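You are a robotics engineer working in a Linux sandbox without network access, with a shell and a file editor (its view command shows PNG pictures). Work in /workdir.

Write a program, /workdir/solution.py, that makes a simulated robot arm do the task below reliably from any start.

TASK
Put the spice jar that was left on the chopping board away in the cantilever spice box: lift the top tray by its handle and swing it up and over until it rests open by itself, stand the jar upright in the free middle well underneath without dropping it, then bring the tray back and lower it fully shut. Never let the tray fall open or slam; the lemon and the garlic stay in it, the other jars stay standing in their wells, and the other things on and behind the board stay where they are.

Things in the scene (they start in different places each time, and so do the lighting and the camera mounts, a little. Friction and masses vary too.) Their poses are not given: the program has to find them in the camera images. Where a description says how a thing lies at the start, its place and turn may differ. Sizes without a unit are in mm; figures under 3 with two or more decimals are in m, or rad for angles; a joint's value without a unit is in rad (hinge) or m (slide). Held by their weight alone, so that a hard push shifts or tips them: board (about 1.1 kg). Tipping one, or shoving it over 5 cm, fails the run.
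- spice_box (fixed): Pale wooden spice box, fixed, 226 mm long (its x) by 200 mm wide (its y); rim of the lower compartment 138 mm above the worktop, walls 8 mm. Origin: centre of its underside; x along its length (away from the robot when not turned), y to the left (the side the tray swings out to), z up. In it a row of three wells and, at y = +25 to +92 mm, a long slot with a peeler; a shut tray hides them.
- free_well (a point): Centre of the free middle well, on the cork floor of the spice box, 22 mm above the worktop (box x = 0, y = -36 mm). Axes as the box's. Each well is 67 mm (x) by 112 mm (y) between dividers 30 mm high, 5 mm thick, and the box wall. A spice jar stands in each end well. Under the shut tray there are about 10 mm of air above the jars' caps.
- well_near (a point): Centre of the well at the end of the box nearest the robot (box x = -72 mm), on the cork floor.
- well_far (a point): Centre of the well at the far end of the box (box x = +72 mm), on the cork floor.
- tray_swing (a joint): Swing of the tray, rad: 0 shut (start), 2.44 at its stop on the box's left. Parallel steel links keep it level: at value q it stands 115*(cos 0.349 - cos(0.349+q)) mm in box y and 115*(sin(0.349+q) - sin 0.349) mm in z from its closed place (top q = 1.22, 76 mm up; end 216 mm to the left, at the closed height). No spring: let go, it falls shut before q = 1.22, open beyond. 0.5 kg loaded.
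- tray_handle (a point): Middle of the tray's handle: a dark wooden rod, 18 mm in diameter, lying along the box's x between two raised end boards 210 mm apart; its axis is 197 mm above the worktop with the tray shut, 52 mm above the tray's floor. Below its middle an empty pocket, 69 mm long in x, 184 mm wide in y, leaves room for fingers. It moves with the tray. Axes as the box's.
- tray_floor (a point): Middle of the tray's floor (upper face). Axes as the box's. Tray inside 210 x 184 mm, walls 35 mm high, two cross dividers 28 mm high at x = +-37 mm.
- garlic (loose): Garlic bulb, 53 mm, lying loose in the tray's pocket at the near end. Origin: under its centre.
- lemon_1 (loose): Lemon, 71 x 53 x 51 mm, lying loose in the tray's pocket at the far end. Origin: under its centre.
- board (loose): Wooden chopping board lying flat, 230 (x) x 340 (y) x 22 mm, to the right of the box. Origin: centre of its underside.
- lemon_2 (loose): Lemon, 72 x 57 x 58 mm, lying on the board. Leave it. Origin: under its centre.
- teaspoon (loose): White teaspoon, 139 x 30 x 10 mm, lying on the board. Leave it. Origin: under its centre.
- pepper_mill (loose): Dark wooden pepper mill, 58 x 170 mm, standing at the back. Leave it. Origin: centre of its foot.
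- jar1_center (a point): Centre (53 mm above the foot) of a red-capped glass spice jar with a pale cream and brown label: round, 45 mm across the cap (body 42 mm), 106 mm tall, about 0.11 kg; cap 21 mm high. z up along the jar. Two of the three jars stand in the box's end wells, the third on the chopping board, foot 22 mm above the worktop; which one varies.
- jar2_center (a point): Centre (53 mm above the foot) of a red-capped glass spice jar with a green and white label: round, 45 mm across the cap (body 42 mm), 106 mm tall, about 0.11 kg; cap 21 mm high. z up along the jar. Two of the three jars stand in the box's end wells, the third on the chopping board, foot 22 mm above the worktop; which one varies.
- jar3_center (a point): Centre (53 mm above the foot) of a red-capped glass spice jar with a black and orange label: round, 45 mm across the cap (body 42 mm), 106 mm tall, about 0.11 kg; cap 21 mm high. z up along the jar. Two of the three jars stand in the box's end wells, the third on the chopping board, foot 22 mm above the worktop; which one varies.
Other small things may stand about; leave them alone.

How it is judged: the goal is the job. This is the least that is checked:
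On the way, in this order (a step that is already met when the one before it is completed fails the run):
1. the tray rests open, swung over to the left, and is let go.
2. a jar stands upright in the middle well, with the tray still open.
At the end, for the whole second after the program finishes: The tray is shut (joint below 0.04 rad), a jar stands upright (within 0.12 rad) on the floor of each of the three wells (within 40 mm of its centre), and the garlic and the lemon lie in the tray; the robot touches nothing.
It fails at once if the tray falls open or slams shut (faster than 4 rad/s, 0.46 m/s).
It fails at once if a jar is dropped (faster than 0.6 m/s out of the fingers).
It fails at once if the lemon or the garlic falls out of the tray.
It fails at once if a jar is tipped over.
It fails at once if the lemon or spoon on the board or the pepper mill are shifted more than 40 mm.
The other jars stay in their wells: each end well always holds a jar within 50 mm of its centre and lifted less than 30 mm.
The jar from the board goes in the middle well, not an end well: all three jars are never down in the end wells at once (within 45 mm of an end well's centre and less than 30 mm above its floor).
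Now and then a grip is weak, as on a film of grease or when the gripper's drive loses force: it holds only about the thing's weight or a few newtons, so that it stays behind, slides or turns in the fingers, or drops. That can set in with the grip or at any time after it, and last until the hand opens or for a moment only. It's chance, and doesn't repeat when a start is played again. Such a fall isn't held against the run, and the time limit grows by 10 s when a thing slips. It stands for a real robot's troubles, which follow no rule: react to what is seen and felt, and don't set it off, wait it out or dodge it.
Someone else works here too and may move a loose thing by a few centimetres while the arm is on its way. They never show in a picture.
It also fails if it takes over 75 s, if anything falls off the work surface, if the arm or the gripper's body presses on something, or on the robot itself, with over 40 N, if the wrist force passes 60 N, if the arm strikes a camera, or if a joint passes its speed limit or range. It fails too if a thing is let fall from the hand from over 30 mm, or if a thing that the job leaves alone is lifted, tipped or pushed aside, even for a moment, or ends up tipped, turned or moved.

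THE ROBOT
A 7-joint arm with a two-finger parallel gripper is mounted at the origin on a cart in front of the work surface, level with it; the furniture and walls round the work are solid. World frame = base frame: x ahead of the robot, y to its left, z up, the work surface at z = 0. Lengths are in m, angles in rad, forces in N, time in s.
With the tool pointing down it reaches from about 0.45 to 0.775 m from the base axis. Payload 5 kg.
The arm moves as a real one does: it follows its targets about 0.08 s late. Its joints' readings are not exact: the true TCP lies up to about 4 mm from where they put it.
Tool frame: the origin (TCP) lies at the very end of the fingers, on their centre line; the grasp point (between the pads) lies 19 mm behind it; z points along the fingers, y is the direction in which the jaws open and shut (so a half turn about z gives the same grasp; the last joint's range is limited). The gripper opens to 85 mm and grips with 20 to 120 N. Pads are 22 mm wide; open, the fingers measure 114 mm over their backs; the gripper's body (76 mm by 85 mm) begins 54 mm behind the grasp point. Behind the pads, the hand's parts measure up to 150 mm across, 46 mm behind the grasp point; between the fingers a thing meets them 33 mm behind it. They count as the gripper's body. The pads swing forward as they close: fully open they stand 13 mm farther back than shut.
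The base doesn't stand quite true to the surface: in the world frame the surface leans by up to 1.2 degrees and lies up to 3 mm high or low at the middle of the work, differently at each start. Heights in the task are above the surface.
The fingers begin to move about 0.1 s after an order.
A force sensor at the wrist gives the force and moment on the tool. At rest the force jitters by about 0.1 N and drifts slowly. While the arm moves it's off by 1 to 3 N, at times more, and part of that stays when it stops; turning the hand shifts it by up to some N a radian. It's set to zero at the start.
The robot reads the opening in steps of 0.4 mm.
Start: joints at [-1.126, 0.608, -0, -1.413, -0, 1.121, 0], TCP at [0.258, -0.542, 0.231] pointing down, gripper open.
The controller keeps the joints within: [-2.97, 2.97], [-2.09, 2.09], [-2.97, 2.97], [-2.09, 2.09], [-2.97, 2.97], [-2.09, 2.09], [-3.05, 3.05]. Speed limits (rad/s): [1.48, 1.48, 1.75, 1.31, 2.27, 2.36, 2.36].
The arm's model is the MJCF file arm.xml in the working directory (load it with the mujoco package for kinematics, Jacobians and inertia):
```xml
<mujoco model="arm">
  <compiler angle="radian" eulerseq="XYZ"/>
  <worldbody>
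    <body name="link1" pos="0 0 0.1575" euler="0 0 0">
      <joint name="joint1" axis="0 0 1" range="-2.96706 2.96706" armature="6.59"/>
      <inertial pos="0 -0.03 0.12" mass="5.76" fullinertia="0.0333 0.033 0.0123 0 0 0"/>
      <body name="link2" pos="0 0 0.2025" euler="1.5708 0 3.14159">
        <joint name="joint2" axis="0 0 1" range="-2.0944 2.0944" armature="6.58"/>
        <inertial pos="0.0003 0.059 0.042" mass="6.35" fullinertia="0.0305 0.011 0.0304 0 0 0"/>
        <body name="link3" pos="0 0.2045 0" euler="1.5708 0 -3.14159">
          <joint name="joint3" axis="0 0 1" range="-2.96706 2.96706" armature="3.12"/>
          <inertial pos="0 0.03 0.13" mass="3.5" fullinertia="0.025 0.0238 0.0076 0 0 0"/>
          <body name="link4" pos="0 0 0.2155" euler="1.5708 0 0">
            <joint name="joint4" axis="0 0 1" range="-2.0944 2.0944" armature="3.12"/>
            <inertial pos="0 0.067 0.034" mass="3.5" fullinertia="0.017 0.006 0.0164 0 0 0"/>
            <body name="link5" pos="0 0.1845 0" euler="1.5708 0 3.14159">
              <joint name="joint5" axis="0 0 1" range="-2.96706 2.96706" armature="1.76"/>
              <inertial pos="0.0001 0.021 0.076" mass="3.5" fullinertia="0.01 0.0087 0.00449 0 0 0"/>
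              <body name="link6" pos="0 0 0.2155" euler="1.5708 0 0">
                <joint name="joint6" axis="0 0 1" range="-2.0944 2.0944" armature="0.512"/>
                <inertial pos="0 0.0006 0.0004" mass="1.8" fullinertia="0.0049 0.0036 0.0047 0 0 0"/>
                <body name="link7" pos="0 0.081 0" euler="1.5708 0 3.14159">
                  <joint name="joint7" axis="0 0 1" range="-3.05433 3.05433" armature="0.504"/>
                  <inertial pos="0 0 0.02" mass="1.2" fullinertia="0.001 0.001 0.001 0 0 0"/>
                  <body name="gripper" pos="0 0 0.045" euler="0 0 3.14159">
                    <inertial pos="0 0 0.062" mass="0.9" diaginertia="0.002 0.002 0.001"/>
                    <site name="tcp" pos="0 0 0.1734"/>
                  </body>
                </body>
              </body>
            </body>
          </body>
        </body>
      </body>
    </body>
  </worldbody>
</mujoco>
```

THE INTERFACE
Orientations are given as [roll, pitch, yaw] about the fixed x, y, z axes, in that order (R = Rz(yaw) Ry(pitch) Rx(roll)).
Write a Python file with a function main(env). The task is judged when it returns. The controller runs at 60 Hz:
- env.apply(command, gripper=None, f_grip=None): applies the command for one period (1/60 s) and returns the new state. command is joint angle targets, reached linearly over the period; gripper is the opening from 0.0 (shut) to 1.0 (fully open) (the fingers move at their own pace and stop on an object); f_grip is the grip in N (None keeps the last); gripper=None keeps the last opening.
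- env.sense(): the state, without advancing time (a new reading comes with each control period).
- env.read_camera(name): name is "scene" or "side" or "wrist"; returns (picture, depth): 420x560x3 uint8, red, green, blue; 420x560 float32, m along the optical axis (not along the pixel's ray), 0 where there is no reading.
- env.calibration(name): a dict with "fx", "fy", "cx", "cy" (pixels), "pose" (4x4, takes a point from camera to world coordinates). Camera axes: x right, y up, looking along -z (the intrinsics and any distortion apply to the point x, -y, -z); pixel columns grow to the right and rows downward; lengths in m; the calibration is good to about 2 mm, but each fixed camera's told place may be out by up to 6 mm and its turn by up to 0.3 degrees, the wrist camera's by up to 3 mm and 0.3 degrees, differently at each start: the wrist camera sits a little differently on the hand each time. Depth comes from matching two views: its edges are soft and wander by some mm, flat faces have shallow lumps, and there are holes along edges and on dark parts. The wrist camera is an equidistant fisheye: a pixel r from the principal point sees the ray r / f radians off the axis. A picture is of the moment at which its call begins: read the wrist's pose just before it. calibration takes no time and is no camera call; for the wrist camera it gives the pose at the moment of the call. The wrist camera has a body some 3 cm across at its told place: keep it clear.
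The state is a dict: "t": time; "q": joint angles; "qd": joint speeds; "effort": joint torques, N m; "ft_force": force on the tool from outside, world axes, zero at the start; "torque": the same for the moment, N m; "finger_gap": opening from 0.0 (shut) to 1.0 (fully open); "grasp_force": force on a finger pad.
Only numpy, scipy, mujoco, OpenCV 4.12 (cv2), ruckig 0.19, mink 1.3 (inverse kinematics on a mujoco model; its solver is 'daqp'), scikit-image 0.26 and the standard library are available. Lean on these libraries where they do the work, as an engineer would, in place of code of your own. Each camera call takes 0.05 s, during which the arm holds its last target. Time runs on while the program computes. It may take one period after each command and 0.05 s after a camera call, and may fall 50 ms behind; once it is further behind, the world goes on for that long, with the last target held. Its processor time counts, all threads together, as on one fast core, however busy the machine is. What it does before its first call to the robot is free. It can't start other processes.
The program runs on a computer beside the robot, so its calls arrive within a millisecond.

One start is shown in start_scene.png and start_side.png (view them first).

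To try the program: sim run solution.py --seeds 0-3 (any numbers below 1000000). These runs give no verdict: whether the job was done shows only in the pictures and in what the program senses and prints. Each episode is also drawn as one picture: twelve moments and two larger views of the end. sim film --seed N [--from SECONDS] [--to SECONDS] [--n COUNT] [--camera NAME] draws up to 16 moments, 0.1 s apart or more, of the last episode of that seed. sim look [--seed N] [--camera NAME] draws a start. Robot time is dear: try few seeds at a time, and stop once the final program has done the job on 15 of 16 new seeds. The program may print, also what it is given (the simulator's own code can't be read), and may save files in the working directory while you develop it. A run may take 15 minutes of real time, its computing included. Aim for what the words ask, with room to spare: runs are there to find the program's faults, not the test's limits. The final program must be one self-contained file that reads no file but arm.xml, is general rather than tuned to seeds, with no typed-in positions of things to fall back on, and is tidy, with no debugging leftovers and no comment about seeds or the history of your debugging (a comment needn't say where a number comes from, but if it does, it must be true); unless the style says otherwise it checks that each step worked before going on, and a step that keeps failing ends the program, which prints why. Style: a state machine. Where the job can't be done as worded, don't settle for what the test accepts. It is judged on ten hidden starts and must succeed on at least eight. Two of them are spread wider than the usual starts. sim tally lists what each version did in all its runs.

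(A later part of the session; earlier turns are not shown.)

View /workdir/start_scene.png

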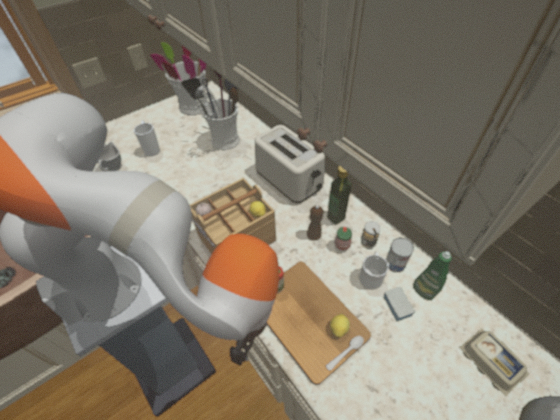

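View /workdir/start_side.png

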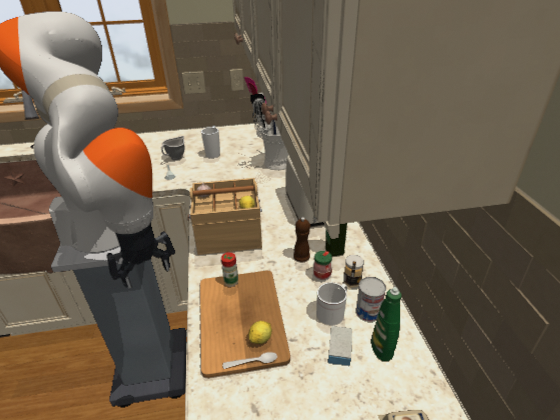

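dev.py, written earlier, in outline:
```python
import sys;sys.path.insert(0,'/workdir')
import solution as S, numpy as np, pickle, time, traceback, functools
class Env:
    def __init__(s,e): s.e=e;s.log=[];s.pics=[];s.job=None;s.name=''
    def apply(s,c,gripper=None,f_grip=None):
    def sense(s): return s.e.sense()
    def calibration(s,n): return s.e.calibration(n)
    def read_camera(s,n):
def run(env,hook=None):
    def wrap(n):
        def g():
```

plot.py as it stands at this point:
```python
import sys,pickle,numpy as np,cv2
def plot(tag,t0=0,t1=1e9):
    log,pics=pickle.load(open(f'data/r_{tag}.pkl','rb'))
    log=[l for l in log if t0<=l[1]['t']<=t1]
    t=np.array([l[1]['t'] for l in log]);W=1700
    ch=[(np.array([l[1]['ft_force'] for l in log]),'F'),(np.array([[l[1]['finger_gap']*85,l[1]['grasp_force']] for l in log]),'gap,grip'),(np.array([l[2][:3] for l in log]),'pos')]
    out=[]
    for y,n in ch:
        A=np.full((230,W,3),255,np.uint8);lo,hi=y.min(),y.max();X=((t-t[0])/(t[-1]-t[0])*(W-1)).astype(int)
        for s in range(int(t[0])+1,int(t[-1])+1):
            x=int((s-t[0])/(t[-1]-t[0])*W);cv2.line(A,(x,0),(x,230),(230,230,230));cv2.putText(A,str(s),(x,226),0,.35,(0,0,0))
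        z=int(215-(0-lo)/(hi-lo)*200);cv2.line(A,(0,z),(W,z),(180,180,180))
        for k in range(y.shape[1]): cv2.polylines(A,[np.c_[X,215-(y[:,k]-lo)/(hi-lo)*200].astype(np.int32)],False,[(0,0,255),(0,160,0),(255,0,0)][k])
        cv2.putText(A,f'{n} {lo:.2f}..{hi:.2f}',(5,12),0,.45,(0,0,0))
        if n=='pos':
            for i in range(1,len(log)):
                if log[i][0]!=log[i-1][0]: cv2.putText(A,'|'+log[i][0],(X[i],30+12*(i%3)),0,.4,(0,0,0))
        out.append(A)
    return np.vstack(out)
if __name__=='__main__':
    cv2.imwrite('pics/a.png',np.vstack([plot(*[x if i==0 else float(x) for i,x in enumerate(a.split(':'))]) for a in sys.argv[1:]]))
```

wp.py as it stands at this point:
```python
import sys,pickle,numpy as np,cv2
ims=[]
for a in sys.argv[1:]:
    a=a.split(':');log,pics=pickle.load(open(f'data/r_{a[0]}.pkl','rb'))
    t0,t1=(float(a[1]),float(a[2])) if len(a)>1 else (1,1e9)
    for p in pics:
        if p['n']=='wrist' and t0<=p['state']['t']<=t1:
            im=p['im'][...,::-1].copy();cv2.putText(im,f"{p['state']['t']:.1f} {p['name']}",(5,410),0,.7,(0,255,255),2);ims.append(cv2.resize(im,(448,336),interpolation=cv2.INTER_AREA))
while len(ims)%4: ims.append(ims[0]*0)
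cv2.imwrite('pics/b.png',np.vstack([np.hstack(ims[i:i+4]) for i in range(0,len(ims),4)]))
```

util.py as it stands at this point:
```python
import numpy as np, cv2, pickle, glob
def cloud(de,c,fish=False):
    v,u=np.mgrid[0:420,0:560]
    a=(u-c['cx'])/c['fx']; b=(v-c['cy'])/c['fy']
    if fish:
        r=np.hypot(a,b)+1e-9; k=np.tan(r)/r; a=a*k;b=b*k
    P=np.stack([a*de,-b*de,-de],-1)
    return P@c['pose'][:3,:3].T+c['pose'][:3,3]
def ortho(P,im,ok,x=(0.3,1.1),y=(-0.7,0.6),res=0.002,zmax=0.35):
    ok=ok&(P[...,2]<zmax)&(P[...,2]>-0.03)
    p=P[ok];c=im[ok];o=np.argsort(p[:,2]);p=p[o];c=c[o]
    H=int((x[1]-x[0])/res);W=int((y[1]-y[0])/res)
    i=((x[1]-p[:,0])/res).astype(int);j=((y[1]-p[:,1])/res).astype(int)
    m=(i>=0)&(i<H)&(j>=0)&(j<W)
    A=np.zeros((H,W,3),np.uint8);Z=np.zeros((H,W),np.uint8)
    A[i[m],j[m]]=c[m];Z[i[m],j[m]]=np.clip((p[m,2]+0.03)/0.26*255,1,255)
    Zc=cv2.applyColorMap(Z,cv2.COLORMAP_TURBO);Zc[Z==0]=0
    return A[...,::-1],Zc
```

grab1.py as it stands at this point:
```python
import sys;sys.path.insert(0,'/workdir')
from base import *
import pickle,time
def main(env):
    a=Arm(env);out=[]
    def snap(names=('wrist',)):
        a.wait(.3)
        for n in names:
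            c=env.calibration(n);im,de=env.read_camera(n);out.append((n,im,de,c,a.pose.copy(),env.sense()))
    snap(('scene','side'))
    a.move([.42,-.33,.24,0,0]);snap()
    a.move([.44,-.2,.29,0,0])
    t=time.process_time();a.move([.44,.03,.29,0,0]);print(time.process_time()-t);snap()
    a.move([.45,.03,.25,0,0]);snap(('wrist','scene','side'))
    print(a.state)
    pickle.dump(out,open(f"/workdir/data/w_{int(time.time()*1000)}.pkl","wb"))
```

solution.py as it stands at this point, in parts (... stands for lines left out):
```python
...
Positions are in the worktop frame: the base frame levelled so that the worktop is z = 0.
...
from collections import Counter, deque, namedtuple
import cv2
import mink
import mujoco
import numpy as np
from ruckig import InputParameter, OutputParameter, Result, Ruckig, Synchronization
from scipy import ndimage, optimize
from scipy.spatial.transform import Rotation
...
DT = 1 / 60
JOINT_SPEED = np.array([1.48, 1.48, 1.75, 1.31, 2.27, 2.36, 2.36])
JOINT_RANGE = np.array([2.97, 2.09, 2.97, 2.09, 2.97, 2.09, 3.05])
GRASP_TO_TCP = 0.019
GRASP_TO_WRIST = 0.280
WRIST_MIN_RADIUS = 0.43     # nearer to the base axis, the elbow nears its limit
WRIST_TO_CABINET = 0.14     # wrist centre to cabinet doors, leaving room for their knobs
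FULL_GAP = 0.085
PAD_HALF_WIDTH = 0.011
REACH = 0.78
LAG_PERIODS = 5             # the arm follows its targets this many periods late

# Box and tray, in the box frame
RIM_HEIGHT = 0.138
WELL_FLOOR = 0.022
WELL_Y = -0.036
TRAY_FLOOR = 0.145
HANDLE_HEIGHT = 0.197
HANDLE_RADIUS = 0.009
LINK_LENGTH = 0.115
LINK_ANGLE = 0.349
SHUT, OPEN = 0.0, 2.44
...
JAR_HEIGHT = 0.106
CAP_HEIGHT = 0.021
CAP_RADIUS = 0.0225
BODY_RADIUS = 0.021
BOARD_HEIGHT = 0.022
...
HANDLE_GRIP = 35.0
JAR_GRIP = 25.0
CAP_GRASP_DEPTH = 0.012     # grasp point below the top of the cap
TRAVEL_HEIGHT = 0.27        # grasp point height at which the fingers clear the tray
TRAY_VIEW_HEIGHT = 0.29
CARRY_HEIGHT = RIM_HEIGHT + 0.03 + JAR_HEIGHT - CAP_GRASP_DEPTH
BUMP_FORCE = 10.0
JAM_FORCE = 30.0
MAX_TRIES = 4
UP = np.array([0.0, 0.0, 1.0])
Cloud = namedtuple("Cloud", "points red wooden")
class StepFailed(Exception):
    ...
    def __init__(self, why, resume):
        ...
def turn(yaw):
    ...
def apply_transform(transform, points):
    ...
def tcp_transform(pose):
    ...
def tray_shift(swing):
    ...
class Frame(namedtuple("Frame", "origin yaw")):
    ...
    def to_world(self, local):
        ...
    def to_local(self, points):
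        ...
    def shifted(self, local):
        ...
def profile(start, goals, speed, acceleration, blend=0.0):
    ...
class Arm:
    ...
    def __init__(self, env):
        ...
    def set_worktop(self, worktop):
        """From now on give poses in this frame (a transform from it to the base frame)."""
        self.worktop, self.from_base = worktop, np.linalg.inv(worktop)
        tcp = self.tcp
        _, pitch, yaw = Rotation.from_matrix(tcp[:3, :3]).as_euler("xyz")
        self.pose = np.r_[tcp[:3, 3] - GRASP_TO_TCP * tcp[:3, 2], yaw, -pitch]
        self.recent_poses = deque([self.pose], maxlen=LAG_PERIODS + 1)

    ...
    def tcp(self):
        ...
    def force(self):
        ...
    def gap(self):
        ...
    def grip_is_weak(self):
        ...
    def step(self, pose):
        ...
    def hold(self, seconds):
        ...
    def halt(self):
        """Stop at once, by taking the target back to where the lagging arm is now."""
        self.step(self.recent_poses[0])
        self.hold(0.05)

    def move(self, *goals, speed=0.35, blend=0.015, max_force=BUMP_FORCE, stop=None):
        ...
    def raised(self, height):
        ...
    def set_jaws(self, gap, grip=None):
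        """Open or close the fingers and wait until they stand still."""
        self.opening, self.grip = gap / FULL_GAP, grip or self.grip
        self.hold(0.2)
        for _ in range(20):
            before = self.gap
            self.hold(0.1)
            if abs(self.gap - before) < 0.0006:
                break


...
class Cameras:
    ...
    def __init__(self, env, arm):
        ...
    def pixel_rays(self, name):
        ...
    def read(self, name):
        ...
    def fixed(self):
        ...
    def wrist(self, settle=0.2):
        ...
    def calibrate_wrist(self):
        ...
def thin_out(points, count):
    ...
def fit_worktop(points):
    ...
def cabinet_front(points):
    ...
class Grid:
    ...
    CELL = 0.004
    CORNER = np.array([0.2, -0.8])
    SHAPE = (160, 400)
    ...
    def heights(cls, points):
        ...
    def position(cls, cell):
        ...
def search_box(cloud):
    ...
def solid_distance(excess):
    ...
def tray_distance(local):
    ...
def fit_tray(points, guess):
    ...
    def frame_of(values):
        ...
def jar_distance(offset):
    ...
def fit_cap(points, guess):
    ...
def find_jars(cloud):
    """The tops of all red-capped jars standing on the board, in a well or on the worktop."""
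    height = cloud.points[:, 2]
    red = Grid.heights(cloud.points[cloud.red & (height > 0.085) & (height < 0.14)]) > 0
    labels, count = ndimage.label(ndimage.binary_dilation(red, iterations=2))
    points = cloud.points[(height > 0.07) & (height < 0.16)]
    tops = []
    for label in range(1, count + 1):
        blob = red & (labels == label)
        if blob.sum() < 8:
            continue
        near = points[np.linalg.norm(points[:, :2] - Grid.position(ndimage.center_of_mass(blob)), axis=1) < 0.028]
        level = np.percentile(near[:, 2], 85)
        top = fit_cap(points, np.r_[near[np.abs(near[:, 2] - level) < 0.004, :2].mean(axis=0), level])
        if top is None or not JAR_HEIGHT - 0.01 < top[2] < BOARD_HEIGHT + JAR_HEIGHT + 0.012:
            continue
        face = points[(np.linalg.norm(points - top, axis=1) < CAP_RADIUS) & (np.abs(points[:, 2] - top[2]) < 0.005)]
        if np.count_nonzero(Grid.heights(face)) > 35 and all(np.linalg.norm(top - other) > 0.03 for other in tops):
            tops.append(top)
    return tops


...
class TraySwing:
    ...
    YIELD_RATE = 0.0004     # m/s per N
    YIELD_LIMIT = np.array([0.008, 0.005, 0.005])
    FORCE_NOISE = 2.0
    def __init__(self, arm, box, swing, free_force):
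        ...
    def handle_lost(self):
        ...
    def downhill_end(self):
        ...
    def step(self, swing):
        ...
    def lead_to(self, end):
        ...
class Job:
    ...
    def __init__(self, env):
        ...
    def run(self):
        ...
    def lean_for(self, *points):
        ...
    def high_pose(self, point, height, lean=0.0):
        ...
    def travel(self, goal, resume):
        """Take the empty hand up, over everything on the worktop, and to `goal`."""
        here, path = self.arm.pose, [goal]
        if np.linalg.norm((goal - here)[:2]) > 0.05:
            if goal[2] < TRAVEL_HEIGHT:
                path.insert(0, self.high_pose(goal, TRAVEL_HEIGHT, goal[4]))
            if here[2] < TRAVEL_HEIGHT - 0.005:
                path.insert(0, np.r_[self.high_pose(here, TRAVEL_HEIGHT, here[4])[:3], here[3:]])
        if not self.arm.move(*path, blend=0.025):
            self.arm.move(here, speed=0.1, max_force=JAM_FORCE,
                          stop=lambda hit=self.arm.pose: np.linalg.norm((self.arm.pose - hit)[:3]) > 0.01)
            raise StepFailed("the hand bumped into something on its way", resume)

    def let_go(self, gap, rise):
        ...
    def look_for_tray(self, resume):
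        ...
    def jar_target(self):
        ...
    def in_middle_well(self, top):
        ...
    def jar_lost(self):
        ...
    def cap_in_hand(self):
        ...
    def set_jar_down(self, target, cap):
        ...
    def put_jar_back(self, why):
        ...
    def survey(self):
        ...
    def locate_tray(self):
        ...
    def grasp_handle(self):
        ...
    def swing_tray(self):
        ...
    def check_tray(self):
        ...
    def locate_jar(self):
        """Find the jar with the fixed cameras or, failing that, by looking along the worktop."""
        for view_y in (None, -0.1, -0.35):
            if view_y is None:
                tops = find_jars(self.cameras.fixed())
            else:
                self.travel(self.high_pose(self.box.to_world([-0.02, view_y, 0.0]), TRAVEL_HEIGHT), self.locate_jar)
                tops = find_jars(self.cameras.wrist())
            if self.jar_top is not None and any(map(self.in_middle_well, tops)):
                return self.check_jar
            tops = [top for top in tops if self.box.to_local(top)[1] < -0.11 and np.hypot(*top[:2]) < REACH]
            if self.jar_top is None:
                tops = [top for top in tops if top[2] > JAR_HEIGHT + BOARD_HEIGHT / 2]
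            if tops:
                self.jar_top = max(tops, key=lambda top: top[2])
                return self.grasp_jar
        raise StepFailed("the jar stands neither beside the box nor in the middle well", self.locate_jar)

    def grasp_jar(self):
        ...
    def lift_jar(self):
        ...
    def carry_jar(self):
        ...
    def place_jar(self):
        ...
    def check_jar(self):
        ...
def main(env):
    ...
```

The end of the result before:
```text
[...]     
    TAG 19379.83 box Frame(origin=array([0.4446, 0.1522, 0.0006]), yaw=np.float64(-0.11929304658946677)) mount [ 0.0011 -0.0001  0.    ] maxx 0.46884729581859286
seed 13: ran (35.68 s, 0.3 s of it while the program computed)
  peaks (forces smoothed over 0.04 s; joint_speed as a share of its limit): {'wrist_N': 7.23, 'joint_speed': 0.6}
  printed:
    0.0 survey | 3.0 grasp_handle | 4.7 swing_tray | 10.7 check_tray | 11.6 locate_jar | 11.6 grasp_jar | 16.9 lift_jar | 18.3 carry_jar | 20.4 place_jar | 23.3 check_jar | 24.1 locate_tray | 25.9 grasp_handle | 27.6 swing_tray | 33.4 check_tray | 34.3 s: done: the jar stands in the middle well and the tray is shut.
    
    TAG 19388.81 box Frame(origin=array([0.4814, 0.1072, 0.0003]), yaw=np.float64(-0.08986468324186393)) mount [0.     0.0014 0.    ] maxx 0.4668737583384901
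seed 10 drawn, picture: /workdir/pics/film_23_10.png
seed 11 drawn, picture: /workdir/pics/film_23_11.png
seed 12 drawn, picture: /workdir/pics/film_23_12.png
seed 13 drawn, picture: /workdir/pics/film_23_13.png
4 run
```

```bash
cd /workdir; python - <<'E'
s=open('solution.py').read()
def rep(a,b):
    global s
    assert s.count(a)==1,a
    s=s.replace(a,b)
rep("(height > 0.085) & (height < 0.14)","(height > 0.085) & (height < 0.145)")
rep("not JAR_HEIGHT - 0.01 < top[2] < BOARD_HEIGHT + JAR_HEIGHT + 0.012","not JAR_HEIGHT - 0.016 < top[2] < BOARD_HEIGHT + JAR_HEIGHT + 0.016")
rep("top[2] > JAR_HEIGHT + BOARD_HEIGHT / 2","top[2] > BOARD_HEIGHT + JAR_HEIGHT - 0.016")
open('solution.py','w').write(s)
E
cat > inj.py <<'E'
import sys;sys.path.insert(0,'/workdir')
import dev,numpy as np
def make(faults,shift=None):
    # fault: (state, nth entry, delay, duration or None, gap mm, hide force)
    def hook(j,e):
        raw=e.e;ent={};cur=[None,0];done=set();on={}
        class R:
            def __getattr__(s,n):return getattr(raw,n)
            def apply(s,c,gripper=None,f_grip=None):
                t=j.arm.state['t'];hide=False
                if e.name!=cur[0]: cur[:]=[e.name,t];ent[e.name]=ent.get(e.name,0)+1
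                for i,(n,k,dl,du,gap,h) in enumerate(faults):
                    if i not in on and n==e.name and ent[n]==k and t-cur[1]>=dl: on[i]=t;print(f'<<inject {t:.2f}>>',end=' ')
                    if i in on and i not in done:
                        if gripper>0 or (du and t-on[i]>du+.3): done.add(i)
                        else:
                            hide=h
                            if not du or t-on[i]<du: gripper=gap/85
                st=dict(raw.apply(c,gripper=gripper,f_grip=f_grip))
                if hide: st['grasp_force']=f_grip
                return st
        e.e=R()
        if shift is not None:
            f=j.grasp_jar;first=[1]
            def grasp_jar():
                if first: first.pop();j.jar_top=j.jar_top+shift
                return f()
            j.grasp_jar=grasp_jar
    return lambda env:dev.run(env,hook)
E
mk(){ printf "import sys;sys.path.insert(0,'/workdir')\nimport inj\nmain=inj.make($2)\n" > $1.py; }
mk fA "[('lift_jar',1,0,None,47,True),('lift_jar',2,0.75,0.035,60,True),('swing_tray',1,0,None,23,False)],[0.02,0.035,0]"
mk fB "[('swing_tray',1,0.7,None,21,True),('carry_jar',1,0.5,0.035,60,True),('swing_tray',2,1.8,None,21,False)]"
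mk fC "[('swing_tray',1,0.6,None,22,False),('place_jar',1,0.1,None,48,False),('swing_tray',3,0.8,None,22,False)]"
sim run fA.py --seeds 20; sim run fB.py --seeds 21; sim run fC.py --seeds 22
```

```text
seed 20: ran (52.3 s, 0.38 s of it while the program computed)
  peaks (forces smoothed over 0.04 s; joint_speed as a share of its limit): {'wrist_N': 7.3, 'joint_speed': 0.75}
  printed:
    0.0 survey | 2.4 grasp_handle | 4.1 swing_tray | <<inject 4.10>> 6.6 s: swing_tray failed: the grip on the handle went weak
    6.6 locate_tray | 7.5 grasp_handle | 9.2 swing_tray | 15.2 check_tray | 16.0 locate_jar | 16.0 grasp_jar | 21.4 lift_jar | <<inject 21.40>> 24.2 s: lift_jar failed: the jar slid in the fingers
    24.2 locate_jar | 24.2 grasp_jar | 27.6 lift_jar | <<inject 28.32>> 29.9 s: lift_jar failed: the grip on the jar gave way
    29.9 locate_jar | 29.9 grasp_jar | 33.3 lift_jar | 34.7 carry_jar | 37.0 place_jar | 39.7 check_jar | 40.5 locate_tray | 42.3 grasp_handle | 44.0 swing_tray | 50.0 check_tray | 50.8 s: done: the jar stands in the middle well and the tray is shut.
    
    TAG 19584.24 box Frame(origin=array([ 0.4705, -0.08  , -0.0037]), yaw=np.float64(-0.0018435043527706755)) mount [0.0002 0.0003 0.    ] maxx 0.4673795225296221
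seed 20 drawn, picture: /workdir/pics/film_24_20.png
1 run
seed 21: ran (34.61 s, 0.33 s of it while the program computed)
  peaks (forces smoothed over 0.04 s; joint_speed as a share of its limit): {'wrist_N': 8.29, 'joint_speed': 0.6}
  printed:
    0.0 survey | 3.0 grasp_handle | 4.8 swing_tray | <<inject 5.52>> 11.8 check_tray | 12.7 locate_jar | 14.4 grasp_jar | 18.8 lift_jar | 20.2 carry_jar | <<inject 20.67>> 21.8 s: carry_jar failed: the jar slipped out
    21.8 locate_jar | 24.2 s: locate_jar failed: the jar stands neither beside the box nor in the middle well
    24.2 locate_jar | 27.2 s: locate_jar failed: the jar stands neither beside the box nor in the middle well
    27.2 locate_jar | 30.2 s: locate_jar failed: the jar stands neither beside the box nor in the middle well
    30.2 locate_jar | 33.1 s: locate_jar failed: the jar stands neither beside the box nor in the middle well
    Giving up in locate_jar: the jar stands neither beside the box nor in the middle well
    
    TAG 19692.66 box Frame(origin=array([ 0.4787,  0.0833, -0.0105]), yaw=np.float64(-0.14841806007538813)) mount [ 0.0008 -0.      0.    ] maxx 0.47247321618612725
seed 21 drawn, picture: /workdir/pics/film_25_21.png
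1 run
seed 22: ran (53.45 s, 0.52 s of it while the program computed)
  peaks (forces smoothed over 0.04 s; joint_speed as a share of its limit): {'wrist_N': 6.53, 'joint_speed': 0.58}
  printed:
    0.0 survey | 2.6 grasp_handle | 4.4 swing_tray | <<inject 4.97>> 10.2 s: swing_tray failed: the grip on the handle went weak
    10.2 locate_tray | 11.0 grasp_handle | 12.8 swing_tray | 18.8 check_tray | 19.6 locate_jar | 19.6 grasp_jar | 24.8 lift_jar | 26.2 carry_jar | 28.0 place_jar | <<inject 28.16>> 32.0 check_jar | 32.8 locate_tray | 34.7 grasp_handle | 36.4 swing_tray | <<inject 37.18>> 42.7 s: swing_tray failed: the grip on the handle went weak
    42.7 locate_tray | 43.5 grasp_handle | 45.2 swing_tray | 51.1 check_tray | 52.0 s: done: the jar stands in the middle well and the tray is shut.
    
    TAG 19826.59 box Frame(origin=array([ 0.4783, -0.0132, -0.0034]), yaw=np.float64(0.044182113835961864)) mount [-0.0012  0.0003  0.    ] maxx 0.4639607829865041
seed 22 drawn, picture: /workdir/pics/film_26_22.png
1 run
```

```bash
cd /workdir; python plot.py 19692.66:4:23 19826.59:4:33; python wp.py 19692.66:11:25 19584.24:21:30
```

View /workdir/pics/a.png

View /workdir/pics/b.png

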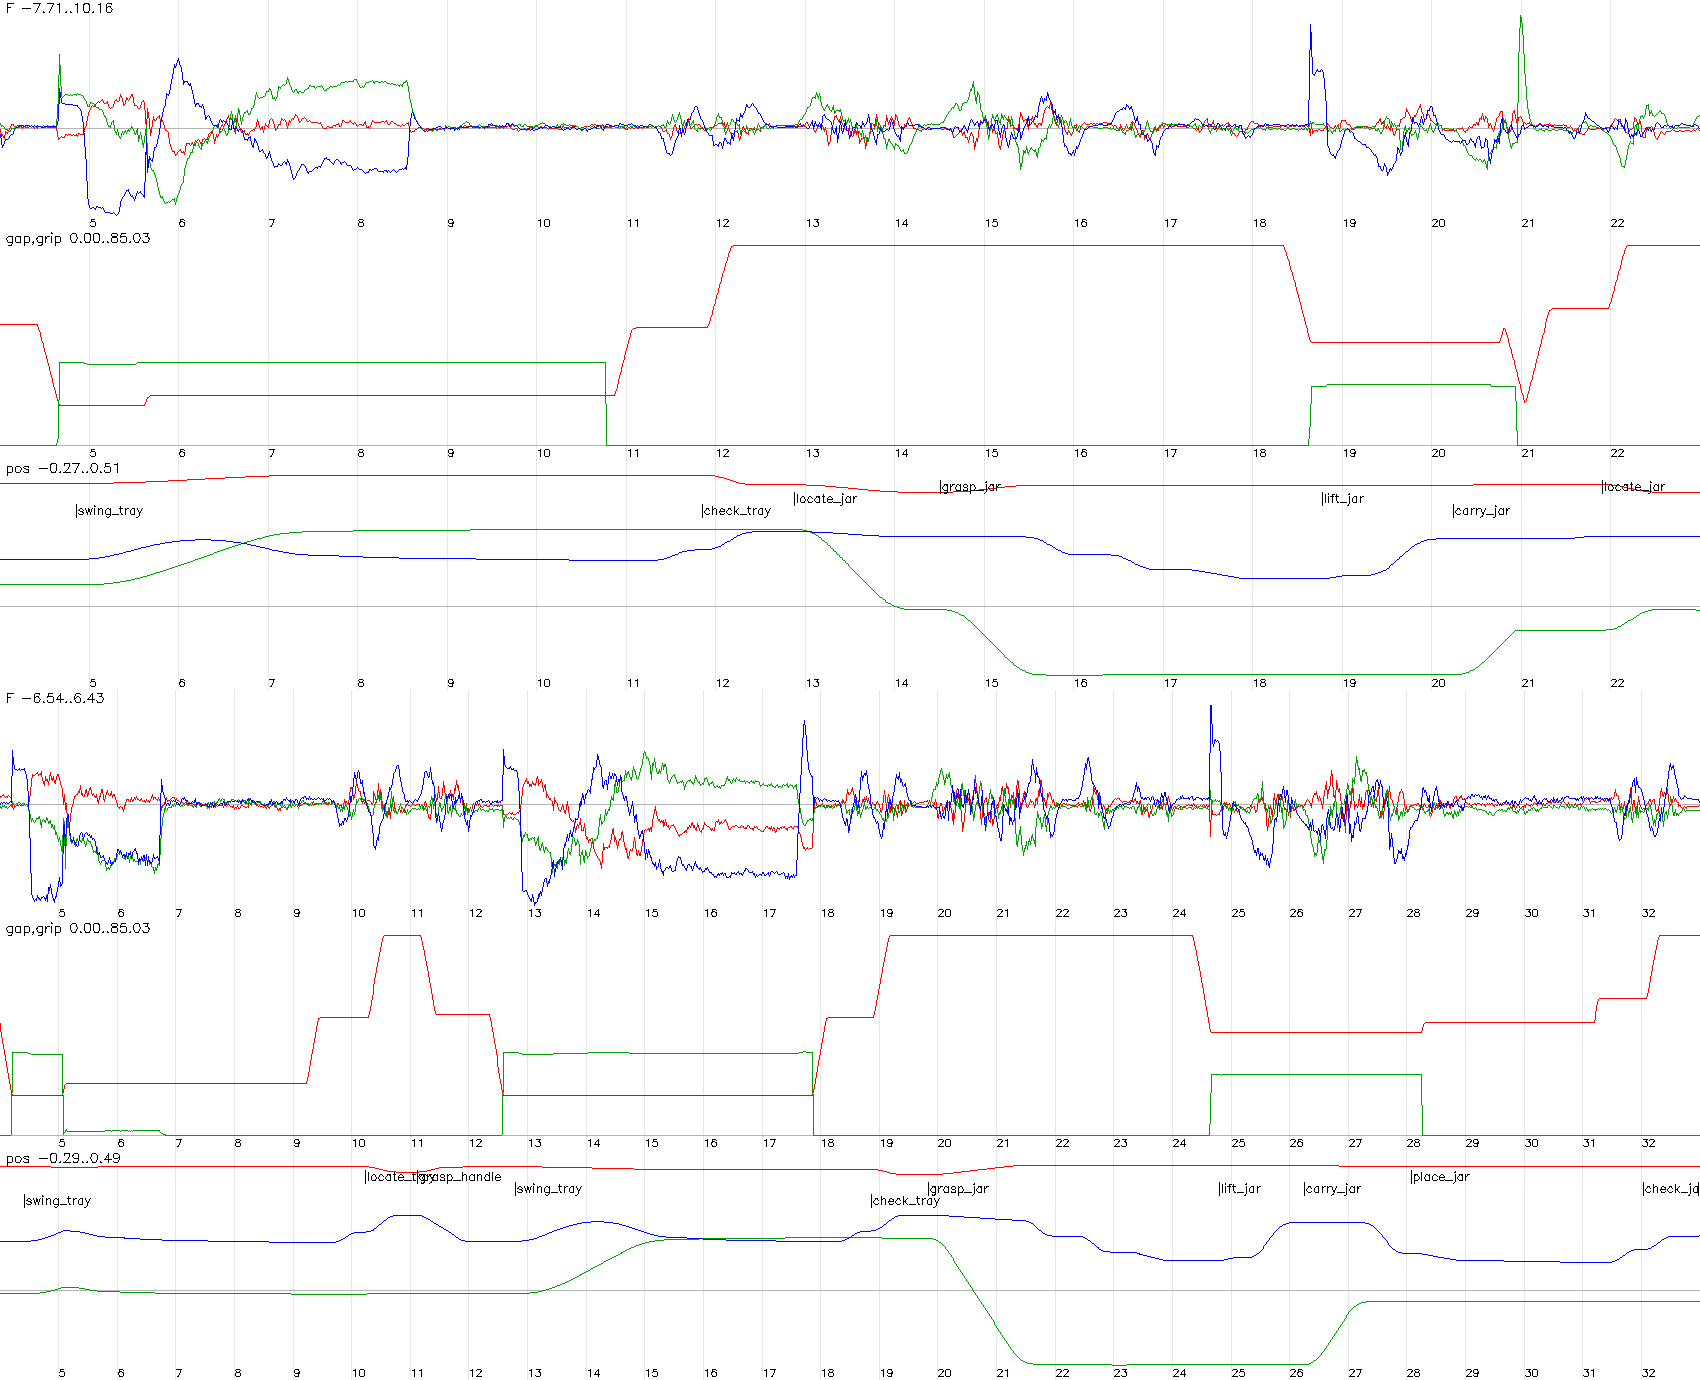

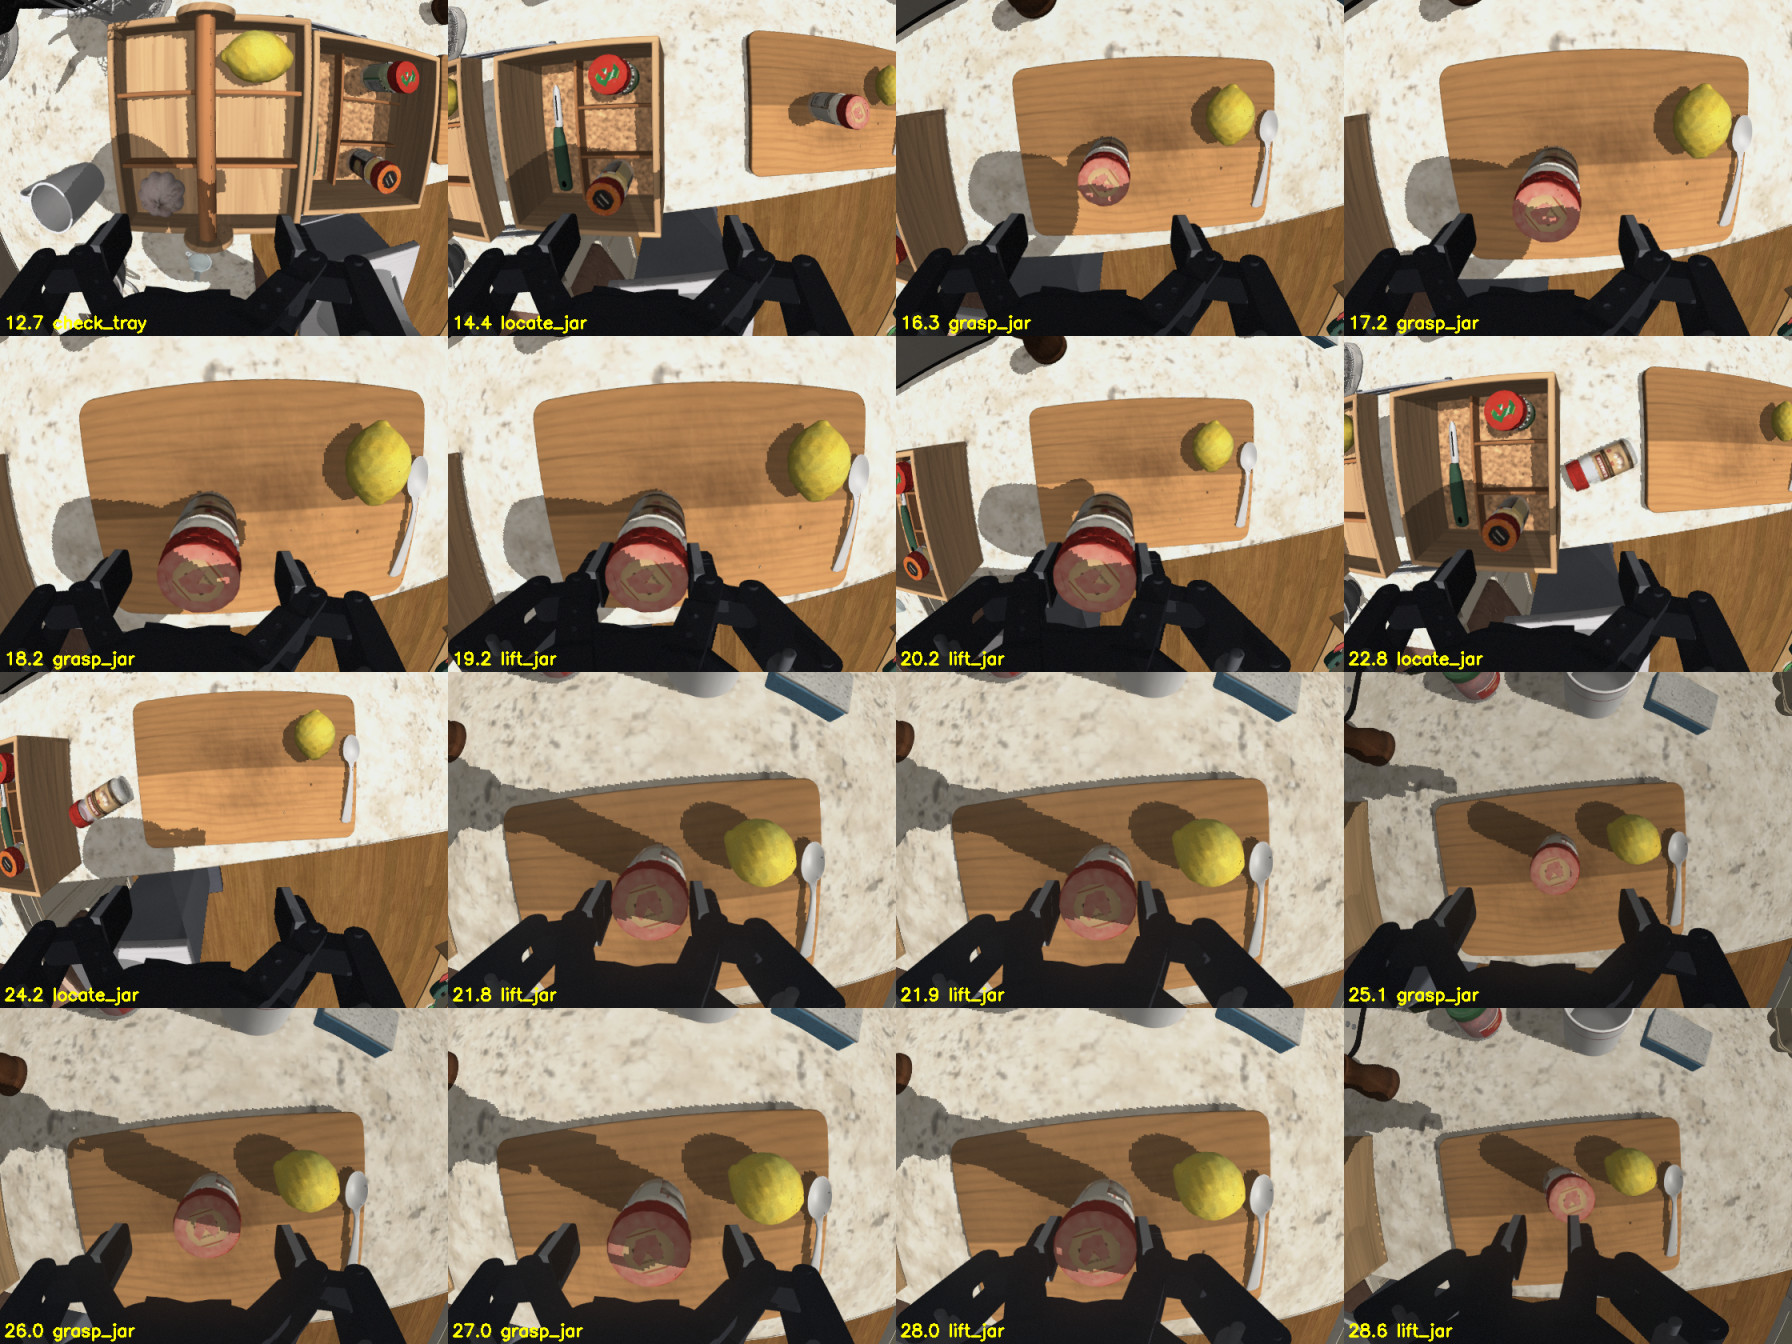

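```bash
cd /workdir; python - <<'E'
s=open('solution.py').read()
def rep(a,b):
    global s
    assert s.count(a)==1,a
    s=s.replace(a,b)
rep("LAG_PERIODS = 5             # the arm follows its targets this many periods late\n","RETRACE_PERIODS = 7         # a little more than the arm lags behind its targets\n")
rep("maxlen=LAG_PERIODS + 1","maxlen=RETRACE_PERIODS + 1")
rep("Stop at once, by taking the target back to where the lagging arm is now.","Stop at once and ease a contact, by taking the target back to just behind the lagging arm.")
rep("        self.hold(0.05)\n\n    def move","        self.hold(0.1)\n\n    def move")
rep("""            self.arm.move(here, speed=0.1, max_force=JAM_FORCE,
                          stop=lambda hit=self.arm.pose: np.linalg.norm((self.arm.pose - hit)[:3]) > 0.01)
""","")
open('solution.py','w').write(s)
E
cat > t4.py <<'E'
from util import *
import solution as S
from scipy import ndimage
np.set_printoptions(precision=3,suppress=True,linewidth=170)
class FE:
    def __init__(s,d,q):s.d=d;s.q=q
    def sense(s):return s.q
    def calibration(s,n):return s.d[n]['c']
    def read_camera(s,n):return s.d[n]['im'],s.d[n]['de']
for f in sorted(glob.glob('data/r_*')):
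    log,pics=pickle.load(open(f,'rb'));d={'wrist':pics[0]}
    for p in pics:
        if p['name']=='locate_jar' and p['n'] not in d:d[p['n']]=p
    j=S.Job(FE(d,pics[0]['state']));j.arm.set_worktop(pics[-1]['worktop']);c=j.cameras.fixed()
    jar=[l[2] for l in log if l[0] in('lift_jar','carry_jar')][0]
    k=(np.linalg.norm(c.points[:,:2]-jar[:2],axis=1)<.035)&(c.points[:,2]>.085)&(c.points[:,2]<.145)
    print(f,jar[:2],k.sum(),(S.Grid.heights(c.points[k&c.red])>0).sum(),(S.Grid.heights(c.points[k&(c.points[:,2]>.123)])>0).sum(),[t for t in S.find_jars(c) if np.linalg.norm(t[:2]-jar[:2])<.05])
E
python t4.py
```

```text
data/r_18753.32.pkl [ 0.526 -0.196] 300 37 69 [array([ 0.524, -0.189,  0.129])]
data/r_18755.34.pkl [ 0.398 -0.351] 394 68 76 [array([ 0.406, -0.347,  0.128])]
data/r_18908.75.pkl [ 0.492 -0.353] 390 77 87 [array([ 0.496, -0.349,  0.129])]
data/r_18917.92.pkl [ 0.39  -0.238] 344 26 75 [array([ 0.39 , -0.236,  0.126])]
data/r_18918.39.pkl [ 0.514 -0.348] 362 76 86 [array([ 0.514, -0.338,  0.128])]
data/r_18922.74.pkl [ 0.503 -0.351] 378 21 82 [array([ 0.502, -0.35 ,  0.127])]
data/r_19013.10.pkl [ 0.42  -0.227] 338 62 58 [array([ 0.423, -0.22 ,  0.128])]
data/r_19023.45.pkl [ 0.47  -0.238] 372 60 84 [array([ 0.467, -0.231,  0.128])]
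data/r_19027.83.pkl [ 0.479 -0.304] 374 70 93 [array([ 0.482, -0.309,  0.128])]
data/r_19027.88.pkl [ 0.452 -0.218] 326 28 71 [array([ 0.451, -0.211,  0.13 ])]
data/r_19379.83.pkl [ 0.451 -0.257] 326 28 79 [array([ 0.454, -0.26 ,  0.128])]
data/r_19381.63.pkl [ 0.383 -0.334] 412 55 77 [array([ 0.381, -0.325,  0.128])]
data/r_19384.94.pkl [ 0.53  -0.283] 367 31 86 [array([ 0.527, -0.281,  0.128])]
data/r_19388.81.pkl [ 0.491 -0.276] 356 73 78 [array([ 0.49 , -0.27 ,  0.128])]
data/r_19584.24.pkl [ 0.508 -0.495] 428 42 78 [array([ 0.51 , -0.495,  0.129])]
data/r_19692.66.pkl [ 0.472 -0.267] 340 34 57 []
data/r_19826.59.pkl [ 0.485 -0.29 ] 370 18 70 [array([ 0.486, -0.286,  0.13 ])]
```

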